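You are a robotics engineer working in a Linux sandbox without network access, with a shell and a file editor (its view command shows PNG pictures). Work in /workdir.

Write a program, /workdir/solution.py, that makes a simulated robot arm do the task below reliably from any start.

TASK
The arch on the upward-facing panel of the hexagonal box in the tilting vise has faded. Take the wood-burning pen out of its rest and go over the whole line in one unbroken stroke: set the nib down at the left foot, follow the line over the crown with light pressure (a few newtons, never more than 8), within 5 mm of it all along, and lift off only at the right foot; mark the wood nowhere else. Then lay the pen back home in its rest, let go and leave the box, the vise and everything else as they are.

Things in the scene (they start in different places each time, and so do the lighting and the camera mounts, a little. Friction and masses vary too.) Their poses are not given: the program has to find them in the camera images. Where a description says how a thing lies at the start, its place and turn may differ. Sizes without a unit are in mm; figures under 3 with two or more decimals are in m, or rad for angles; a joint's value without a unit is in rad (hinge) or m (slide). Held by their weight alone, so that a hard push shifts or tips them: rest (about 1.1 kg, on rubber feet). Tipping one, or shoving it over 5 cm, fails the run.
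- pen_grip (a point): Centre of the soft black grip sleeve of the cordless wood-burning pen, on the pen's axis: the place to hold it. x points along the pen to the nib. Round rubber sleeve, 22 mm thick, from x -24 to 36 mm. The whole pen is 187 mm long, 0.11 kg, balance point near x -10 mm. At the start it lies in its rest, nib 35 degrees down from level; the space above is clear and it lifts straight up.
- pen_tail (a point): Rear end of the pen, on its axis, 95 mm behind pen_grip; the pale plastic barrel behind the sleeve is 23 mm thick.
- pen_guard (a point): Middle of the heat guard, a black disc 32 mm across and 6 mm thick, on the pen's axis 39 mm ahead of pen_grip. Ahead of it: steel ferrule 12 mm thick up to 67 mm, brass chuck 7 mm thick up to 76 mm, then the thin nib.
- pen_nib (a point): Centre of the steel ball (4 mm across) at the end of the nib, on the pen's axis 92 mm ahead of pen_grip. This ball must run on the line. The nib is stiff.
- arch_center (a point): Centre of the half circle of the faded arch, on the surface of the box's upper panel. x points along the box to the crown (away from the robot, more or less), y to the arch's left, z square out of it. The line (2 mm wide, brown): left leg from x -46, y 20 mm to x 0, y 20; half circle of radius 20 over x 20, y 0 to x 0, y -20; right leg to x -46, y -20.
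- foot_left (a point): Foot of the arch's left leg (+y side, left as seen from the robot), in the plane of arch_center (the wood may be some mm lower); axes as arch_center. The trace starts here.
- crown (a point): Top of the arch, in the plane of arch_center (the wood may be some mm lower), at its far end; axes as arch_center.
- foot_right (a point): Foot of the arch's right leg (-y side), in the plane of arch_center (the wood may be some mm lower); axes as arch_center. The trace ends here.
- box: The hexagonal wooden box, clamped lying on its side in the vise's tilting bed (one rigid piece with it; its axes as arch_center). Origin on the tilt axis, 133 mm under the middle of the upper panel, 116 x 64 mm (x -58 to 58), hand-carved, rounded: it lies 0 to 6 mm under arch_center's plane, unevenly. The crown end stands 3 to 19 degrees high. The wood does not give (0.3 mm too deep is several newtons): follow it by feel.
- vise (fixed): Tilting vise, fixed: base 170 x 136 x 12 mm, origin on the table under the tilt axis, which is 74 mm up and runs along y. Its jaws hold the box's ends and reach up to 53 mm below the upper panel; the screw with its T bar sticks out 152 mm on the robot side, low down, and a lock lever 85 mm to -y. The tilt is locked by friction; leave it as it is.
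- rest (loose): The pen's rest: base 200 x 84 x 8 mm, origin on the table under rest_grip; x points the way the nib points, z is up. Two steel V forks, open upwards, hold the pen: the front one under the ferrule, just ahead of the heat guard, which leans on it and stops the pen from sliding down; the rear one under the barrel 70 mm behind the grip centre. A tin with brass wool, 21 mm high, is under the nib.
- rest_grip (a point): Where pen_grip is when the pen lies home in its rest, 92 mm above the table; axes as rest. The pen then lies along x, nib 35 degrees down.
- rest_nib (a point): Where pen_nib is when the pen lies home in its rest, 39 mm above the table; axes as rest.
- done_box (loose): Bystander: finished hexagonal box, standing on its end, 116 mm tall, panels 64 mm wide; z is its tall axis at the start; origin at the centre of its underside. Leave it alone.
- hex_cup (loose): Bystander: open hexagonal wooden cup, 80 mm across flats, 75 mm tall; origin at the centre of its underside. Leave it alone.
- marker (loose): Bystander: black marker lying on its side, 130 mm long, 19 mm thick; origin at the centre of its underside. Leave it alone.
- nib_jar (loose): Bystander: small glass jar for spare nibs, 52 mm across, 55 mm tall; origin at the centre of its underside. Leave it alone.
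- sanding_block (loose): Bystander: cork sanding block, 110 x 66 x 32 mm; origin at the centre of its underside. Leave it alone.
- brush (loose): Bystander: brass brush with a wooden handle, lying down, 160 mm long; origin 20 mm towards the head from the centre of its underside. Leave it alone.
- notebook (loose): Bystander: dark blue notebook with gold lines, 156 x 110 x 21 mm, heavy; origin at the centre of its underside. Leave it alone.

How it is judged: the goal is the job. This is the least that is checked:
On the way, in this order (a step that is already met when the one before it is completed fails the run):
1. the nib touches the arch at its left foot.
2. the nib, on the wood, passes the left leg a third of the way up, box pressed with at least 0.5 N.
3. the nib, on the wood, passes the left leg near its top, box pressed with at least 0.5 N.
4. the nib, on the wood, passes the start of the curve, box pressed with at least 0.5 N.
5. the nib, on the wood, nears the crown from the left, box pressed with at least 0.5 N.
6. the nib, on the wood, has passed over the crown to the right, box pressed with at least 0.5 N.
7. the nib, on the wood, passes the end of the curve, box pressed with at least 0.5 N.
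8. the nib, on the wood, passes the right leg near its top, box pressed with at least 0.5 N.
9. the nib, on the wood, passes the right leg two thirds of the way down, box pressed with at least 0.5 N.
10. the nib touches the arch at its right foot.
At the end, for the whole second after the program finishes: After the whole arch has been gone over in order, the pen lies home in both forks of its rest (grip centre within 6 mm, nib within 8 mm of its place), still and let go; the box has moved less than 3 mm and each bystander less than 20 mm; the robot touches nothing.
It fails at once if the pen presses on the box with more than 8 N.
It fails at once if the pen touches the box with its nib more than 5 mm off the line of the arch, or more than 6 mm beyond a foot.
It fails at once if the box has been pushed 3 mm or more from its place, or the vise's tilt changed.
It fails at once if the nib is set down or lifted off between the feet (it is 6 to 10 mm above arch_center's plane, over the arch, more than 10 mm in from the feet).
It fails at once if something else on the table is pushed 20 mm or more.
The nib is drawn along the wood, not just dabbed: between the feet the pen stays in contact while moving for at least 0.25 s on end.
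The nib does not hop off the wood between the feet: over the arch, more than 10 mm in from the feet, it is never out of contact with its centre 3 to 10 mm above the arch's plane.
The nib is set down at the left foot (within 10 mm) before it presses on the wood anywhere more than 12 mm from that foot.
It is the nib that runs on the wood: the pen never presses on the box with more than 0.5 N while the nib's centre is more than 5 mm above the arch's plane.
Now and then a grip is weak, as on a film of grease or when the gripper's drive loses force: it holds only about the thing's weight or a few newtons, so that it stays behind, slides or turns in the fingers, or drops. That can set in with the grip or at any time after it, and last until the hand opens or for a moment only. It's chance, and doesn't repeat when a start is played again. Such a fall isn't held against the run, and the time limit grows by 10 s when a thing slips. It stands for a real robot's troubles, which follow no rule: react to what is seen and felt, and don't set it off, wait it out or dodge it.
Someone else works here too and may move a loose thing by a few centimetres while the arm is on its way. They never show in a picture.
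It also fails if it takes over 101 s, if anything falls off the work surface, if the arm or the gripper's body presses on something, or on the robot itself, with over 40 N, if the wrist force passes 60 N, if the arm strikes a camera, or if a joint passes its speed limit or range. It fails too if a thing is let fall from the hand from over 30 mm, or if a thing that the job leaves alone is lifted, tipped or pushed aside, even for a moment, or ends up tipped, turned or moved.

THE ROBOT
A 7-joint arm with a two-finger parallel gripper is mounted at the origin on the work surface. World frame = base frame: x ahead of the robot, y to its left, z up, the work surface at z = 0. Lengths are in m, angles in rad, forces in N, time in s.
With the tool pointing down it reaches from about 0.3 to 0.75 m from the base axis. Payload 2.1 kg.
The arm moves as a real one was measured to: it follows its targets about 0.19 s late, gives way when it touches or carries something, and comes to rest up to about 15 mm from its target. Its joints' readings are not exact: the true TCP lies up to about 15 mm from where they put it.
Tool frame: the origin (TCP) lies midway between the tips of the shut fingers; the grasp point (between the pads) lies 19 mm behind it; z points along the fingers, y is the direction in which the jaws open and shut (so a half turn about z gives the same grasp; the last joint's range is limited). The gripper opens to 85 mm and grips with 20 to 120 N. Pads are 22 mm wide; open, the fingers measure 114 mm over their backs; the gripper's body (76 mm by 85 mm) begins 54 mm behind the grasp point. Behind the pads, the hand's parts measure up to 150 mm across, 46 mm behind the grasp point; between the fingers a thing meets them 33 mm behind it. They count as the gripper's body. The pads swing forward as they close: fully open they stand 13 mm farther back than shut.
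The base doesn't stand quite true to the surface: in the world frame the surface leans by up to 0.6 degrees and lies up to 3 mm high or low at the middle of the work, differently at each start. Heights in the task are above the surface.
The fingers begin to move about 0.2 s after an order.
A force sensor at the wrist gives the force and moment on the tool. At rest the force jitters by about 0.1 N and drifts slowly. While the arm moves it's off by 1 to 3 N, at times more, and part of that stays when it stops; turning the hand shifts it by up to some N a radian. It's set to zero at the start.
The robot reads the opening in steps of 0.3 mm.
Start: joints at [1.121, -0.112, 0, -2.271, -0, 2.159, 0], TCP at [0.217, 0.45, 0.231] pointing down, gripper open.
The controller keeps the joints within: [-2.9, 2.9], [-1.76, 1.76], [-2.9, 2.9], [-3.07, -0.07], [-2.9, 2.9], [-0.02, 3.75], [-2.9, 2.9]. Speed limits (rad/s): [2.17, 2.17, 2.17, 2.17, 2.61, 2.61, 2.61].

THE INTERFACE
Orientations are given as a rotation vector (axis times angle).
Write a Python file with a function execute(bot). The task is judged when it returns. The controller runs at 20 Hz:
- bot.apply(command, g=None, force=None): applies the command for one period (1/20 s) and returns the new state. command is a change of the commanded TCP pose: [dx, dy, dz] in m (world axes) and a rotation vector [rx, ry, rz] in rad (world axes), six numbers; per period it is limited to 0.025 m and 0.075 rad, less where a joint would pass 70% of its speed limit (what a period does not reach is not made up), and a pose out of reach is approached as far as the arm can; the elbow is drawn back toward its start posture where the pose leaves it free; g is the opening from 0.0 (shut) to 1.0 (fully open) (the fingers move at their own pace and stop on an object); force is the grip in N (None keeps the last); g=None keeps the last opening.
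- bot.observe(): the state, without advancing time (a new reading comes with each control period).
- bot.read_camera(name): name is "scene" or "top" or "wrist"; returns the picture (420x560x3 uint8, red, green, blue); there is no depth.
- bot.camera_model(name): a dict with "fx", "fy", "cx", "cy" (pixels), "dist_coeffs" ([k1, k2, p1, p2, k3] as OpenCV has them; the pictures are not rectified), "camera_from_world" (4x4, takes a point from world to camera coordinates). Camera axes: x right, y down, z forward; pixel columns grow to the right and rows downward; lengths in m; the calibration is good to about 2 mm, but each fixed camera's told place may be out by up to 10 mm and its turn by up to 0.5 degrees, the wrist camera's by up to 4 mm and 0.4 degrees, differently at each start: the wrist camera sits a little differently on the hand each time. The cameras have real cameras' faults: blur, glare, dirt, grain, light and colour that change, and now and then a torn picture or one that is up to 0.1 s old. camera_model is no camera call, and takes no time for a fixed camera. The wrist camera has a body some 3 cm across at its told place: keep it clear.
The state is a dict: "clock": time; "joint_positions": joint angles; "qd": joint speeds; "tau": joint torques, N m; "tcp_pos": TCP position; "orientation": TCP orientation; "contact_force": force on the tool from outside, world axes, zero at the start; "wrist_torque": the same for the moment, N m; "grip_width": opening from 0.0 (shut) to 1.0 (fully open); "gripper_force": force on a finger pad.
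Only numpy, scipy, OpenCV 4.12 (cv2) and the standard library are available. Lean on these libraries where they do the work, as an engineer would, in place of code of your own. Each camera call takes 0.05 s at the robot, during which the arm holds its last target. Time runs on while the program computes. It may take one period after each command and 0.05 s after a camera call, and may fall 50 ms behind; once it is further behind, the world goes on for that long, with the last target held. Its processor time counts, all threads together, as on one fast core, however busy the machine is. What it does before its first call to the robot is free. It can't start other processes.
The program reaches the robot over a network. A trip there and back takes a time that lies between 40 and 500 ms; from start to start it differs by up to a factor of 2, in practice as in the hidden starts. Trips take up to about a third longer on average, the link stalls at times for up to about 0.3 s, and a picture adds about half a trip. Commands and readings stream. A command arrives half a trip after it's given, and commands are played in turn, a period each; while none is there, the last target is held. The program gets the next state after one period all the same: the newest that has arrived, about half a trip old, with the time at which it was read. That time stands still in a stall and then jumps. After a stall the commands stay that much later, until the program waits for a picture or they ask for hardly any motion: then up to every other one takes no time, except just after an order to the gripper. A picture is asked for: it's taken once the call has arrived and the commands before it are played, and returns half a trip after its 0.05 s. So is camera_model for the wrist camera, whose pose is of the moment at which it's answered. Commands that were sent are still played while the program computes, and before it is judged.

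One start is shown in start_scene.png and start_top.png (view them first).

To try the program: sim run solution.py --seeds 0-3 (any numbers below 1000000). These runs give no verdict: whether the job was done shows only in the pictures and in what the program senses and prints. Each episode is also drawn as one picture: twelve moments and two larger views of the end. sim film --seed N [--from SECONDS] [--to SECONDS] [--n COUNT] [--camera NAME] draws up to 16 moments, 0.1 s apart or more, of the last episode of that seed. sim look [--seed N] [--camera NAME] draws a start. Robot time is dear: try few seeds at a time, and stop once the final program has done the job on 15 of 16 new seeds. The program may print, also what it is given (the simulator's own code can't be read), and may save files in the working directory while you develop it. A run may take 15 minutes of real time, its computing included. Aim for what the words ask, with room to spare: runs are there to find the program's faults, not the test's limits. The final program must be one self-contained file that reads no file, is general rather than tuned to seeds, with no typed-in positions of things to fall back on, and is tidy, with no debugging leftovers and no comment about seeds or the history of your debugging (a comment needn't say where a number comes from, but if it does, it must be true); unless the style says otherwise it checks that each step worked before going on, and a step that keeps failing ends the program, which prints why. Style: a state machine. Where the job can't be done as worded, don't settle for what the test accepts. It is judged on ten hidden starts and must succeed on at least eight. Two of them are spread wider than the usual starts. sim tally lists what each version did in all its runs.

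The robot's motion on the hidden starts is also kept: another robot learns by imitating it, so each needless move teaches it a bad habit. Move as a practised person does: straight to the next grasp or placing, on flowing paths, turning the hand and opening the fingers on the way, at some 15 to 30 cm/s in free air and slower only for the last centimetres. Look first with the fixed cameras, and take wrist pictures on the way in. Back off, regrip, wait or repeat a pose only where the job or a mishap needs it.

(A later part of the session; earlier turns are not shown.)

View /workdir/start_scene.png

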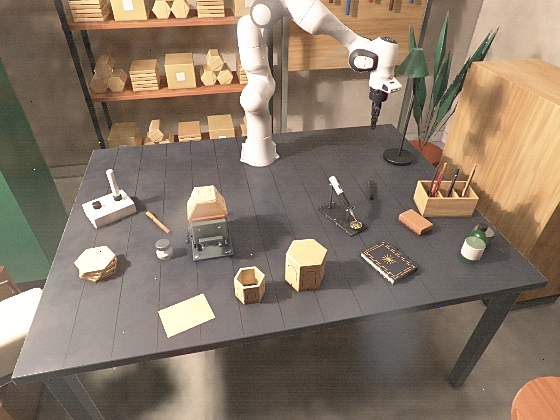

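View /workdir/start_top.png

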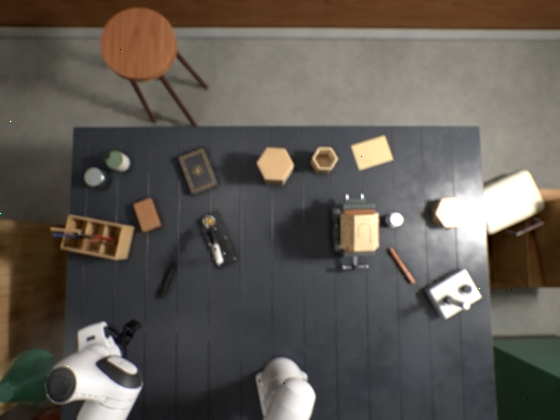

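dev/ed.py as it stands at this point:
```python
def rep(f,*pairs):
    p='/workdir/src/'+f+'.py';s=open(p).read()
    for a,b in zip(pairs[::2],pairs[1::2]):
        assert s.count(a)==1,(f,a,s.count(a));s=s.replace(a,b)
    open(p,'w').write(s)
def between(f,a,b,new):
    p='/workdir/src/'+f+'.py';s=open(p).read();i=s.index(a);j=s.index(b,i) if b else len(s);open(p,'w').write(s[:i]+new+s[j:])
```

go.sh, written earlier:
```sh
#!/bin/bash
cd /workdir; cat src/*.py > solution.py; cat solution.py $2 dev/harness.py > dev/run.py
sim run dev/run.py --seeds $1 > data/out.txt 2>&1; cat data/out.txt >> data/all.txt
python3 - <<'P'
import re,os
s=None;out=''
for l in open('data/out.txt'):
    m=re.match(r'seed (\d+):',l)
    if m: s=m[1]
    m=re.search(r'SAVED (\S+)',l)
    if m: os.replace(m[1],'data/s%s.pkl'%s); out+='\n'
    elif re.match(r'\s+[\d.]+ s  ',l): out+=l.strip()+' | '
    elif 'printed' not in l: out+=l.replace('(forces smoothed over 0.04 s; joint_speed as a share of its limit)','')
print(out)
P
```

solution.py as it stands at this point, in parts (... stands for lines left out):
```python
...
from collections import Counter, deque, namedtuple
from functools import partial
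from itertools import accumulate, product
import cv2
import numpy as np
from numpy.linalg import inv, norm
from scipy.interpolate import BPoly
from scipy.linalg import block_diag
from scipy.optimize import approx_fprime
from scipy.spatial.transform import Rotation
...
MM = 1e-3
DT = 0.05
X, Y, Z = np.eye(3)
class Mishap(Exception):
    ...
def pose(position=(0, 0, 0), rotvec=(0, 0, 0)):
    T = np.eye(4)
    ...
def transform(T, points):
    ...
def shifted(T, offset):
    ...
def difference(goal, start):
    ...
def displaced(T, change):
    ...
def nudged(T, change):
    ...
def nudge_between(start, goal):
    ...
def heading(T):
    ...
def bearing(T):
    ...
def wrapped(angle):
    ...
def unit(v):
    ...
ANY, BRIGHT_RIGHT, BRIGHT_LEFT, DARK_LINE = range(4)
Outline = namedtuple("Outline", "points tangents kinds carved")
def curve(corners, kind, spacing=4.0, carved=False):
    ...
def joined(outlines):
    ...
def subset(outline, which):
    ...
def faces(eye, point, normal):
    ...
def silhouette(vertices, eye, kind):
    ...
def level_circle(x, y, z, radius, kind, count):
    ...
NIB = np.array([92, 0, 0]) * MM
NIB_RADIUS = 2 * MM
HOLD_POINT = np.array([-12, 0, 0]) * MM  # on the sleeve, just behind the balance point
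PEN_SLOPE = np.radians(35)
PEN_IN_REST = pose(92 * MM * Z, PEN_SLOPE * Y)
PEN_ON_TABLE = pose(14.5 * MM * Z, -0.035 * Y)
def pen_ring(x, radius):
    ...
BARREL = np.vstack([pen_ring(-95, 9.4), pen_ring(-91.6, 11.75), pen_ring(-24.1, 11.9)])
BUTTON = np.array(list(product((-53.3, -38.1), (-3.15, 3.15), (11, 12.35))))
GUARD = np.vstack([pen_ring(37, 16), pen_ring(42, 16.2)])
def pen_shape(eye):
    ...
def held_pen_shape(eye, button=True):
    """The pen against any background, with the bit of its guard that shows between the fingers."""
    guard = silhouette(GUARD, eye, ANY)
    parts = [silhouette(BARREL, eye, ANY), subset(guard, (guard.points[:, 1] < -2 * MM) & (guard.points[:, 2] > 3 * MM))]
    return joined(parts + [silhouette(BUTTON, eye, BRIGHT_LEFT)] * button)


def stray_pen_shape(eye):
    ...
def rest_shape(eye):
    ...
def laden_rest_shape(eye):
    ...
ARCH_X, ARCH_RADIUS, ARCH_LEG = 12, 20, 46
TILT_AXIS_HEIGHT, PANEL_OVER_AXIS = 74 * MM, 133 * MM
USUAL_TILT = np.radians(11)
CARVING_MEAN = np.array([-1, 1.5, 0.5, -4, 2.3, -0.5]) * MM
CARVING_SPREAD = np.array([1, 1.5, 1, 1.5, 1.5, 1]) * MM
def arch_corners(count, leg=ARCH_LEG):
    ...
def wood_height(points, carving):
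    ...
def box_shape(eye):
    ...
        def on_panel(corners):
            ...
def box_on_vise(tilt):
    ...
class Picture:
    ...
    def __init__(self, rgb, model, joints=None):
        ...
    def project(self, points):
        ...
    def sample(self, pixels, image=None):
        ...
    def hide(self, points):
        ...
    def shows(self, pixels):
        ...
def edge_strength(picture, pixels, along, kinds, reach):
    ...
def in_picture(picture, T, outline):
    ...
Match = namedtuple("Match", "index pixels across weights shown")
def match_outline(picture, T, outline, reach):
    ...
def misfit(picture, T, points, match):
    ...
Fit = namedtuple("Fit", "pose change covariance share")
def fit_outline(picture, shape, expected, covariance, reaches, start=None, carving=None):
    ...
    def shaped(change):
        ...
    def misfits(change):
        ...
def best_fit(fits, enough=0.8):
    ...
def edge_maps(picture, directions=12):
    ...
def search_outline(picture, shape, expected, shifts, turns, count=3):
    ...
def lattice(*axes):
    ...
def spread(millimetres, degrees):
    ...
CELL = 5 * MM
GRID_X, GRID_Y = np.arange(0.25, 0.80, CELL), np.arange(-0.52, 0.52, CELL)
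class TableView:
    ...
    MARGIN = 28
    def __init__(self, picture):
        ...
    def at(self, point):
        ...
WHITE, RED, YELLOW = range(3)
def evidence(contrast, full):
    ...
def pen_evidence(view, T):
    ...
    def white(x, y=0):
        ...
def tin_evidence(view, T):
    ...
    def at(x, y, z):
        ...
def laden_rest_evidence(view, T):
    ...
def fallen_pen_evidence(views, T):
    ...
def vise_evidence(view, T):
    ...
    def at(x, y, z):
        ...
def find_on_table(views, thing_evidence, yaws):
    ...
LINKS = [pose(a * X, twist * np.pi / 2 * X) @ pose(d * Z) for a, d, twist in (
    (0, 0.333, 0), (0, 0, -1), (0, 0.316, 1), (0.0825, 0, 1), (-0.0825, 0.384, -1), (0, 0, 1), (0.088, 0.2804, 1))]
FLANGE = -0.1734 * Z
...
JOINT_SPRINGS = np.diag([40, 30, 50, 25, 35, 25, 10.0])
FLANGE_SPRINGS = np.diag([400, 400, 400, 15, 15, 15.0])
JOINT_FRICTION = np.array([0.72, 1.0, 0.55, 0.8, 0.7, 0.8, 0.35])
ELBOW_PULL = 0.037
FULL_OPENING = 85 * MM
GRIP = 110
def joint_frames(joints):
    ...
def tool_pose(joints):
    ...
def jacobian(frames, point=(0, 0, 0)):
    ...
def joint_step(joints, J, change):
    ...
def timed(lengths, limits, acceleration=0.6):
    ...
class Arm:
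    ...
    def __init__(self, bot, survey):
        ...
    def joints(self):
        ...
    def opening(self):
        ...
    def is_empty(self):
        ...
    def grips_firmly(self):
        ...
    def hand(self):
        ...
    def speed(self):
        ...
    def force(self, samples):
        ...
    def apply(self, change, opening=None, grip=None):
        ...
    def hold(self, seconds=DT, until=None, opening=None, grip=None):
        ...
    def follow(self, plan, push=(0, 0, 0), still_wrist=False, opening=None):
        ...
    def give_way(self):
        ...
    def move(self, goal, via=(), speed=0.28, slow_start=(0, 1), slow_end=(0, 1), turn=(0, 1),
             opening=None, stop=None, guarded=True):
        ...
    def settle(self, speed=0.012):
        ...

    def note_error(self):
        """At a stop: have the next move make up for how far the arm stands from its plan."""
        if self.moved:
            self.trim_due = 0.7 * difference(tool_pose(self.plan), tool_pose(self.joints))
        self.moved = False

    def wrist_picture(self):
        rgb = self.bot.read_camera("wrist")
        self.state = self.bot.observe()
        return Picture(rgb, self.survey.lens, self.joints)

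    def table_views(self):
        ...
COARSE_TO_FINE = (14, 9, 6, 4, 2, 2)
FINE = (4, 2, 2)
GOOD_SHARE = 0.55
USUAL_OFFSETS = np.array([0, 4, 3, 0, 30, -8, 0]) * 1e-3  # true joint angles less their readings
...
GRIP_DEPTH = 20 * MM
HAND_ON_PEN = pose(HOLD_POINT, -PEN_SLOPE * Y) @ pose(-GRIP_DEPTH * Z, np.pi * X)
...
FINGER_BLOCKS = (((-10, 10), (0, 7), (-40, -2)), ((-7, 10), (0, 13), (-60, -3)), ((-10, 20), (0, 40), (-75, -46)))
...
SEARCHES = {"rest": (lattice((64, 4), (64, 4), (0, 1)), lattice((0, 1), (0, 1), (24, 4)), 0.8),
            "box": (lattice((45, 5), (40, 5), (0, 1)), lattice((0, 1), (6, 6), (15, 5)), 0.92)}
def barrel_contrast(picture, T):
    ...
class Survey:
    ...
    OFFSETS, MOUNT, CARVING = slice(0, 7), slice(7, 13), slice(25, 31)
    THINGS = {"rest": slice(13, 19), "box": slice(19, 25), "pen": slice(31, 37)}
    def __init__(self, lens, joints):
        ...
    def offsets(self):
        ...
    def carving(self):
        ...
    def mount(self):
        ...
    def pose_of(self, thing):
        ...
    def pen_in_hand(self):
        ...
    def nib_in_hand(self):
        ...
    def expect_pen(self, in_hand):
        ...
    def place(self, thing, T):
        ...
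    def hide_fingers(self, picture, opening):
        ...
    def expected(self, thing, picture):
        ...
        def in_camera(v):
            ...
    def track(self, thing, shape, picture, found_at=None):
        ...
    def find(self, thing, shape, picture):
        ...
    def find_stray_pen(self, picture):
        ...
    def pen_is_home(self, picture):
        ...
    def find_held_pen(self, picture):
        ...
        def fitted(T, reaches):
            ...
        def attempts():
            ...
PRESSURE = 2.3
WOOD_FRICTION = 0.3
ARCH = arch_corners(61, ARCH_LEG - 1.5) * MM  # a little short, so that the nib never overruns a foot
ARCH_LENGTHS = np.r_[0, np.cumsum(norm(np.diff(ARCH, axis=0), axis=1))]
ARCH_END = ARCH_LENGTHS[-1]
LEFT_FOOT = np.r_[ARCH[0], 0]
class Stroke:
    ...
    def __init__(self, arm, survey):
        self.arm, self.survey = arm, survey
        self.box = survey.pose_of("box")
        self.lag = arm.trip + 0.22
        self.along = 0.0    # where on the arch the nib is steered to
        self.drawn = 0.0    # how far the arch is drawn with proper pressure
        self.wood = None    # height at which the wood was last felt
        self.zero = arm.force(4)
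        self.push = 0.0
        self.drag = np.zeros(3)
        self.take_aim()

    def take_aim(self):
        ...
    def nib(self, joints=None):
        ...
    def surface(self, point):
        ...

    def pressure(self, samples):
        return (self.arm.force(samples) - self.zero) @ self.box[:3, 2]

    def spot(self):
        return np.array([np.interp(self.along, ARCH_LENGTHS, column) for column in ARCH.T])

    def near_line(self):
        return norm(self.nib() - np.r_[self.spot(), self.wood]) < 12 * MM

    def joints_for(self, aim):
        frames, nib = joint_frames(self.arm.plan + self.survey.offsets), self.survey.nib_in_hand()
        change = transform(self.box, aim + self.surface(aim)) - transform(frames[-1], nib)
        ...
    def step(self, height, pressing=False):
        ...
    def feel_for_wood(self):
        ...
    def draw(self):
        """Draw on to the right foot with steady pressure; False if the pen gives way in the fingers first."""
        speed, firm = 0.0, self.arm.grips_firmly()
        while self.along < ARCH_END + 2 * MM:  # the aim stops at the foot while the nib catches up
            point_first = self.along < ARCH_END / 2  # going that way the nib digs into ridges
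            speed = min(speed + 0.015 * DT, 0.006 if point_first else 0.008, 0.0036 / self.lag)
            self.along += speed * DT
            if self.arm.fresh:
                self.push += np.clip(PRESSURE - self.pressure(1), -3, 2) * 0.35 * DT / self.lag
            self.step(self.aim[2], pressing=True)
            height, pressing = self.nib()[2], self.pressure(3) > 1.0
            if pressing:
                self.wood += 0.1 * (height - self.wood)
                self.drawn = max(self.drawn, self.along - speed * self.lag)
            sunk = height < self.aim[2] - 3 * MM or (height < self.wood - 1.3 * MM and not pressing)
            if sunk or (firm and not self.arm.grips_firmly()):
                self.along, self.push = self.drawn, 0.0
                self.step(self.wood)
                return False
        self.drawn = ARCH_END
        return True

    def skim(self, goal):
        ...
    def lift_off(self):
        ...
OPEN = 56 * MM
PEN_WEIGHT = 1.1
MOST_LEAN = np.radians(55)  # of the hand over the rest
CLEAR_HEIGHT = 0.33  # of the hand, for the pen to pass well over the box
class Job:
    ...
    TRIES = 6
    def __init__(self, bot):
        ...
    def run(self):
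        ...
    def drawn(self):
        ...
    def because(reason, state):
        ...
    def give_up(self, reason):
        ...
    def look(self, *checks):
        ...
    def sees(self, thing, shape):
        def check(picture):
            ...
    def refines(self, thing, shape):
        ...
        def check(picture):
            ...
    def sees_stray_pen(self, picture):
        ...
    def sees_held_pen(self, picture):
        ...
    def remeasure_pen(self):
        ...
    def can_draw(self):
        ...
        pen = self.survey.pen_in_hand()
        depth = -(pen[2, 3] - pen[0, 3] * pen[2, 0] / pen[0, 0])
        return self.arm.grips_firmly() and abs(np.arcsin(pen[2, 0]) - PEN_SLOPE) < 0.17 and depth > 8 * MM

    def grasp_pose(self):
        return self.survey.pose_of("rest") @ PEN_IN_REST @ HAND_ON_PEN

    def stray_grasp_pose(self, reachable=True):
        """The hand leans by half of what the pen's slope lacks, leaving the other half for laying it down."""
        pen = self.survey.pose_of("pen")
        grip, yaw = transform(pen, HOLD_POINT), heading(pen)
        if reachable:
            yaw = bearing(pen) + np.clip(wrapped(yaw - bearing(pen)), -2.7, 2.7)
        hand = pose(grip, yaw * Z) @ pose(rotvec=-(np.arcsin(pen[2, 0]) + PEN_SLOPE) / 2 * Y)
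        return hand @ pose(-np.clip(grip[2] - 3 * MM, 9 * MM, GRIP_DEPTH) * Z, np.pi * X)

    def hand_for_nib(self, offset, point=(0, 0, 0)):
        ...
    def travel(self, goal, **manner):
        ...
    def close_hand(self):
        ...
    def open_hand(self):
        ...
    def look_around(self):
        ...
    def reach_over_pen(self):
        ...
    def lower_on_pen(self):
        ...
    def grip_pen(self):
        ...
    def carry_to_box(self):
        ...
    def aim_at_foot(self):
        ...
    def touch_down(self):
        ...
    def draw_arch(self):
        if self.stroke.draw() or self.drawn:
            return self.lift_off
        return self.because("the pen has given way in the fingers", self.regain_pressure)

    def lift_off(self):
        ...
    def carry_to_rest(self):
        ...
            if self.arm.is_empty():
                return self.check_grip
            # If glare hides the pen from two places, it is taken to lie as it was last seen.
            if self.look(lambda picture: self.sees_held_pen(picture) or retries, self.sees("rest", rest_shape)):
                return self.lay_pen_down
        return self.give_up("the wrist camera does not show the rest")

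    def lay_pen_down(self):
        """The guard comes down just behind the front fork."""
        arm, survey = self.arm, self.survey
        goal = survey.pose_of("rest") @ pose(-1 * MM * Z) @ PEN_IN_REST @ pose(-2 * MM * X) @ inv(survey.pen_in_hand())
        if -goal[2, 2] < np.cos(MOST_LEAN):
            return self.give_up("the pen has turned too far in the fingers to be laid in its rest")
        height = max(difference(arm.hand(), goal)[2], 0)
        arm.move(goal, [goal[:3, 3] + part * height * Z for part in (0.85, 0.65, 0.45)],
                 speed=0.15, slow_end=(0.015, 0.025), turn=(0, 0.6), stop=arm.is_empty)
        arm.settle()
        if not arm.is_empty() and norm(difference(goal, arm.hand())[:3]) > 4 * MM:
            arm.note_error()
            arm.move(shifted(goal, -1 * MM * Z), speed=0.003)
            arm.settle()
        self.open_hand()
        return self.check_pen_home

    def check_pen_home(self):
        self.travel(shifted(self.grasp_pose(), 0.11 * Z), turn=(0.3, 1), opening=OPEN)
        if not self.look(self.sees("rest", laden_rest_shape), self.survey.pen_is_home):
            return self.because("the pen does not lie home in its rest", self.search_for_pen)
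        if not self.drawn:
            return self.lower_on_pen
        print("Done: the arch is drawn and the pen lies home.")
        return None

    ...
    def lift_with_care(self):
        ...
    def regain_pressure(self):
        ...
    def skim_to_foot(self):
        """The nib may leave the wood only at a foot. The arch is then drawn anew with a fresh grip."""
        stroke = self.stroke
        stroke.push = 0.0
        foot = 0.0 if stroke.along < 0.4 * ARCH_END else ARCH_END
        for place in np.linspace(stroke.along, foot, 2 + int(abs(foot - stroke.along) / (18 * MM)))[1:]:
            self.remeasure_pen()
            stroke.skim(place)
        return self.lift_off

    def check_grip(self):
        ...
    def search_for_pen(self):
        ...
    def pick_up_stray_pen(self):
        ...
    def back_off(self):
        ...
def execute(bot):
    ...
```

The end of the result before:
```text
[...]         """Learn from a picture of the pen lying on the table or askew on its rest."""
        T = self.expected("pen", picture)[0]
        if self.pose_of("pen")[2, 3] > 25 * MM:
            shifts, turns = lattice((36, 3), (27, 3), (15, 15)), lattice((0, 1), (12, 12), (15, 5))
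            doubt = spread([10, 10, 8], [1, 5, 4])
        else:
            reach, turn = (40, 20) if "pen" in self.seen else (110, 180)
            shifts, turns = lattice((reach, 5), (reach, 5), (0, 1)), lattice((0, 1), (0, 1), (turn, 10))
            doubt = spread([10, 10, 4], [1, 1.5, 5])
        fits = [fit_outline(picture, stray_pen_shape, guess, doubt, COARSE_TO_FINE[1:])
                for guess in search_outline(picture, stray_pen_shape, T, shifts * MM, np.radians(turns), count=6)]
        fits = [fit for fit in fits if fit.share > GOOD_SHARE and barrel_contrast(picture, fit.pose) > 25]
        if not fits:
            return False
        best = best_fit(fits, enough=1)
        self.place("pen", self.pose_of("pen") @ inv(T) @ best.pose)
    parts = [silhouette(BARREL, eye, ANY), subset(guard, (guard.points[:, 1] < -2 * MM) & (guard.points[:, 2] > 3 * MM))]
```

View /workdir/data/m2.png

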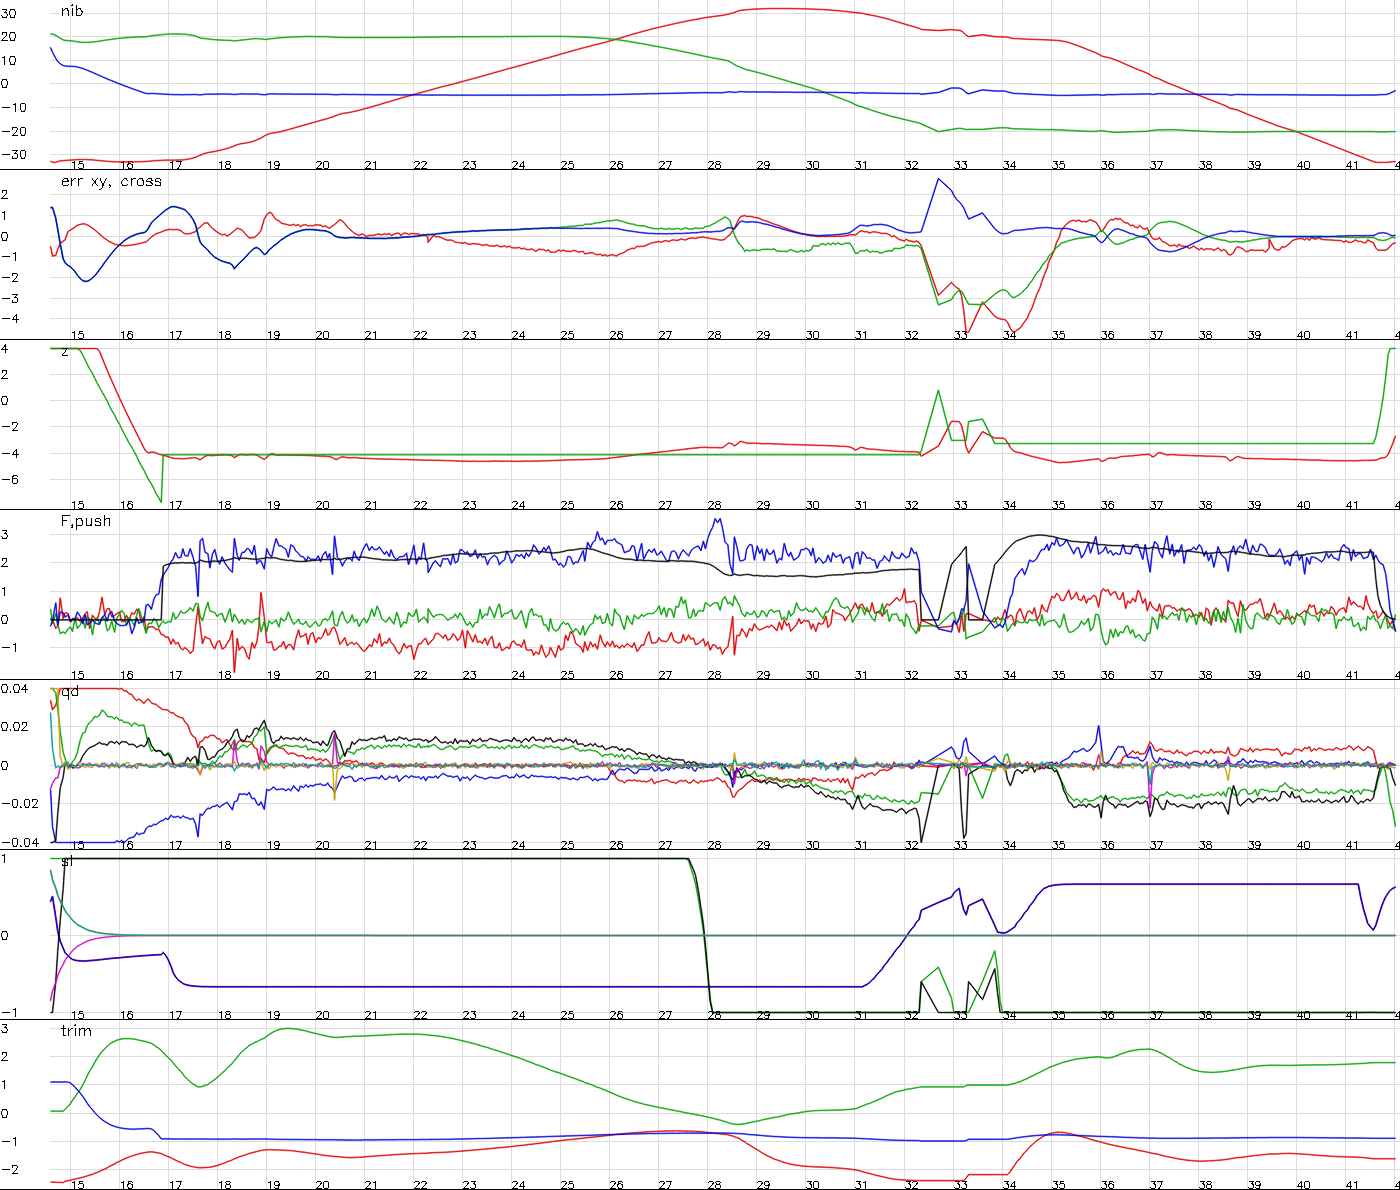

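```bash
cd /workdir; python3 - <<'E'
import sys;sys.path.insert(0,'dev')
from ed import *
rep('b1_shapes','''    parts = [silhouette(BARREL, eye, ANY), subset(guard, (guard.points[:, 1] < -2 * MM) & (guard.points[:, 2] > 3 * MM))]
    return joined(parts + [''','''    guard = subset(guard, (guard.points[:, 1] < -2 * MM) & (guard.points[:, 2] > 3 * MM))
    return joined([silhouette(BARREL, eye, ANY), guard] + [''')
between('e_arm','    def wrist_picture',None,'''    def read_camera(self, name):
        """A picture and the time it took, with the readings brought up to date."""
        began = self.bot.observe()["clock"]
        rgb = self.bot.read_camera(name)
        self.state = self.bot.observe()
        self.forces.extend([np.array(self.state["contact_force"], float)] * self.forces.maxlen)
        return rgb, self.state["clock"] - began

    def wrist_picture(self):
        rgb, _ = self.read_camera("wrist")
        return Picture(rgb, self.survey.lens, self.joints)

    def table_views(self):
        """Views from both fixed cameras; the time they take tells how long a trip to the robot is."""
        names = "top", "scene"
        pictures, times = zip(*map(self.read_camera, names))
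        self.trip = np.clip((min(times) - DT) / 1.5, 0.08, 0.6)
        return [TableView(Picture(rgb, self.bot.camera_model(name))) for rgb, name in zip(pictures, names)]


''')
rep('g_job','                self.step(self.wood)\n','                self.step(self.wood - 1 * MM)\n',
'        self.drag = np.zeros(3)\n','        self.drag = np.zeros(3)\n        self.hardest = self.farthest = 0.0\n',
'            if pressing:\n','''            self.hardest = max(self.hardest, norm(self.arm.force(1) - self.zero))
            self.farthest = max(self.farthest, self.off_line())
            if pressing:
''','    def near_line','''    def off_line(self):
        x, y, _ = self.nib()
        return abs(np.hypot(max(x - ARCH_X * MM, 0), y) - ARCH_RADIUS * MM)

    def near_line''',
'''        if self.stroke.draw() or self.drawn:
            return self.lift_off
''','''        stroke = self.stroke
        if stroke.draw() or self.drawn:
            return self.because(f"drawn with up to {stroke.hardest:.1f} N, up to {stroke.farthest / MM:.1f} mm "
                                "off the line", self.lift_off)
''','    def stray_grasp_pose','''    def release_pose(self):
        """The hand pose that lays the pen, as it is held, in both forks with the guard just behind the front one."""
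        pen = self.survey.pose_of("rest") @ pose(-1 * MM * Z) @ PEN_IN_REST @ pose(-2 * MM * X)
        return pen @ inv(self.survey.pen_in_hand())

    def stray_grasp_pose''')
between('g_job','    def lay_pen_down','    def check_pen_home','''    def lay_pen_down(self):
        """Lower the pen into the forks and let go once it is seen to lie there."""
        arm = self.arm
        for tolerance in (4.5 * MM, 8 * MM):
            goal = self.release_pose()
            if -goal[2, 2] < np.cos(MOST_LEAN):
                return self.give_up("the pen has turned too far in the fingers to be laid in its rest")
            height = max(difference(arm.hand(), goal)[2], 0)
            arm.move(goal, [goal[:3, 3] + part * height * Z for part in (0.85, 0.65, 0.45)],
                     speed=0.15, slow_end=(0.015, 0.025), turn=(0, 0.6), stop=arm.is_empty)
            self.look(self.sees_held_pen, self.sees("rest", rest_shape))
            miss = difference(self.release_pose(), arm.hand()) * np.repeat([1, 0.06], 3)
            if arm.is_empty() or norm(miss) < tolerance:
                self.open_hand()
                return self.check_pen_home
            if norm(miss[:2]) > 8 * MM:
                break
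        return self.because("the pen has missed the forks", self.carry_to_rest)

''')
E
dev/go.sh 20-23; python3 dev/show.py 20 21 22 23; awk 'length>120' solution.py
```

```text
seed 20: ran (47.32 s, 0.76 s of it while the program computed)
  peaks : {'wrist_N': 3.25, 'joint_speed': 0.28}
0.1 look around | 0.4 reach over pen | 3.6 lower on pen | 6.1 grip pen | 7.2 carry to box | 10.5 aim at foot | 12.5 touch down | 15.4 draw arch |              drawn with up to 3.5 N, up to 1.9 mm off the line
38.0 lift off | 38.5 carry to rest | 41.9 lay pen down | 44.5 check pen home |     Done: the arch is drawn and the pen lies home.

seed 21: ran (50.1 s, 0.61 s of it while the program computed)
  peaks : {'wrist_N': 5.29, 'joint_speed': 0.29}
0.1 look around | 0.6 reach over pen | 5.1 lower on pen | 7.7 grip pen | 9.1 carry to box | 12.1 aim at foot | 14.4 touch down | 17.8 draw arch |              drawn with up to 3.5 N, up to 1.4 mm off the line
40.3 lift off | 40.8 carry to rest | 44.4 lay pen down | 47.0 check pen home |     Done: the arch is drawn and the pen lies home.

seed 22: ran (47.8 s, 0.61 s of it while the program computed)
  peaks : {'wrist_N': 4.66, 'joint_speed': 0.28}
0.1 look around | 0.6 reach over pen | 4.0 lower on pen | 7.1 grip pen | 8.5 carry to box | 10.9 aim at foot | 13.2 touch down | 16.3 draw arch |              drawn with up to 4.1 N, up to 2.1 mm off the line
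38.9 lift off | 39.3 carry to rest | 42.0 lay pen down | 44.6 check pen home |     Done: the arch is drawn and the pen lies home.

seed 23: ran (49.32 s, 0.59 s of it while the program computed)
  peaks : {'wrist_N': 5.35, 'joint_speed': 0.27}
0.1 look around | 0.5 reach over pen | 5.0 lower on pen | 7.4 grip pen | 8.8 carry to box | 11.6 aim at foot | 14.1 touch down | 17.1 draw arch |              drawn with up to 3.5 N, up to 0.8 mm off the line
39.7 lift off | 40.2 carry to rest | 43.9 lay pen down | 46.5 check pen home |     Done: the arch is drawn and the pen lies home.

seed 20 drawn, picture: /workdir/pics/film_40_20.png
seed 21 drawn, picture: /workdir/pics/film_40_21.png
seed 22 drawn, picture: /workdir/pics/film_40_22.png
seed 23 drawn, picture: /workdir/pics/film_40_23.png
4 run

seed 20 trip 0.08 T 45.7 cal [-0.   2.1  4.1  1.3 30.3 -9.7 -8.  -0.3 -0.3  0.7  2.   3.7  0.3] carv [-0.7  1.1  0.6 -4.1  2.4 -0.4] tilt 5
    2lad:0.95(4.6) 3lad:0.90(3.3) 4hel:0.86(0.0) 4res:1.00(0.3) 5hel:0.87(0.2) 5box:0.95(6.3) 6hel:0.92(0.3) 6box:0.90(1.4) 7hel:0.86(0.2) 7res:0.97(1.8) 8hel:0.86(0.2) 8res:0.99(0.4) 9lad:0.93(0.4) 9pen:0.96(1.1) 9res:0.97(0.4)
    nib [86.6  0.7 38.6] [86.5  0.9 38.8] [87.   0.5 38.3] [86.8  0.4 38.5] [86.4  0.4 38.8]
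    cross -0.9..1.9  F mid 1.5..3.2 max 3.5 first [-32.2  20.3  -4.7] last [-34.7 -19.7  -4. ] z -5.2..-3.6
seed 21 trip 0.14 T 48.3 cal [-0.   8.9  4.4  6.2 30.1 -8.1 -2.5  0.2 -0.2  0.3 -0.1  0.6 -0.2] carv [-0.8  1.1  0.5 -3.9  2.5 -0.4] tilt 6
    2lad:0.93(3.0) 3lad:0.82(2.5) 4hel:0.82(1.1) 4res:0.93(0.6) 5hel:0.90(0.2) 5box:0.99(5.6) 6hel:0.89(0.3) 6box:0.96(0.4) 7hel:0.87(0.3) 7res:0.96(0.2) 8hel:0.83(0.1) 8res:0.94(0.2) 9lad:0.88(0.2) 9pen:0.84(0.3) 9res:0.95(0.2)
    nib [84.6  0.9 39.4] [84.9  1.  39.1] [85.5  0.9 39. ] [84.9  0.8 39.2] [84.6  0.9 39.7]
    cross -1.4..1.4  F mid 1.5..3.3 max 3.5 first [-32.6  21.   -5.3] last [-33.2 -20.   -4.3] z -5.7..-4.1
seed 22 trip 0.14 T 45.9 cal [-0.1  2.5  5.8  4.6 32.1 -5.2  2.6  0.1  0.1 -0.4  0.5  1.1  0.7] carv [-1.   1.   0.5 -3.8  2.5 -0.5] tilt 8
    2lad:0.92(8.0) 3lad:0.87(1.8) 4hel:0.93(0.0) 4res:0.95(0.4) 5hel:0.89(0.2) 5box:0.98(2.9) 6hel:0.88(0.1) 6box:0.94(0.7) 7hel:0.90(0.2) 7res:0.94(0.6) 8hel:0.93(0.0) 8res:0.94(0.5) 9lad:0.87(0.3) 9pen:0.96(1.0) 9res:0.88(0.3)
    nib [85.7  0.4 39.3] [86.   0.5 39.2] [86.1  0.5 39.1] [85.7  0.3 39.4] [85.5  0.4 39.7]
    cross -0.7..2.1  F mid 1.1..3.1 max 4.1 first [-32.3  20.3  -4.3] last [-34.3 -19.3  -3.8] z -4.7..-3.3
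seed 23 trip 0.10 T 47.7 cal [  0.2  12.3   6.4   4.3  30.3 -12.1  -6.3   0.2   0.1   0.8   0.2   1.4  -0.4] carv [-1.1  1.4  0.4 -3.6  2.7 -0.5] tilt 10
    2lad:0.95(1.4) 3lad:0.77(2.4) 4hel:0.88(0.1) 4res:0.91(0.9) 5hel:0.90(0.6) 5box:0.95(4.5) 6hel:0.91(0.3) 6box:0.97(1.0) 7hel:0.90(0.3) 7res:0.97(0.5) 8hel:0.85(0.4) 8res:0.98(0.5) 9lad:0.90(0.3) 9pen:0.86(0.7) 9res:0.97(0.3)
    nib [85.2  1.1 40.2] [85.   0.9 39.6] [85.4  0.7 39.6] [84.9  0.9 39.7] [84.9  1.  40.3]
    cross -0.7..0.8  F mid 1.3..3.1 max 3.5 first [-32.3  20.   -5.1] last [-33.4 -20.1  -4.8] z -5.7..-4.2
```

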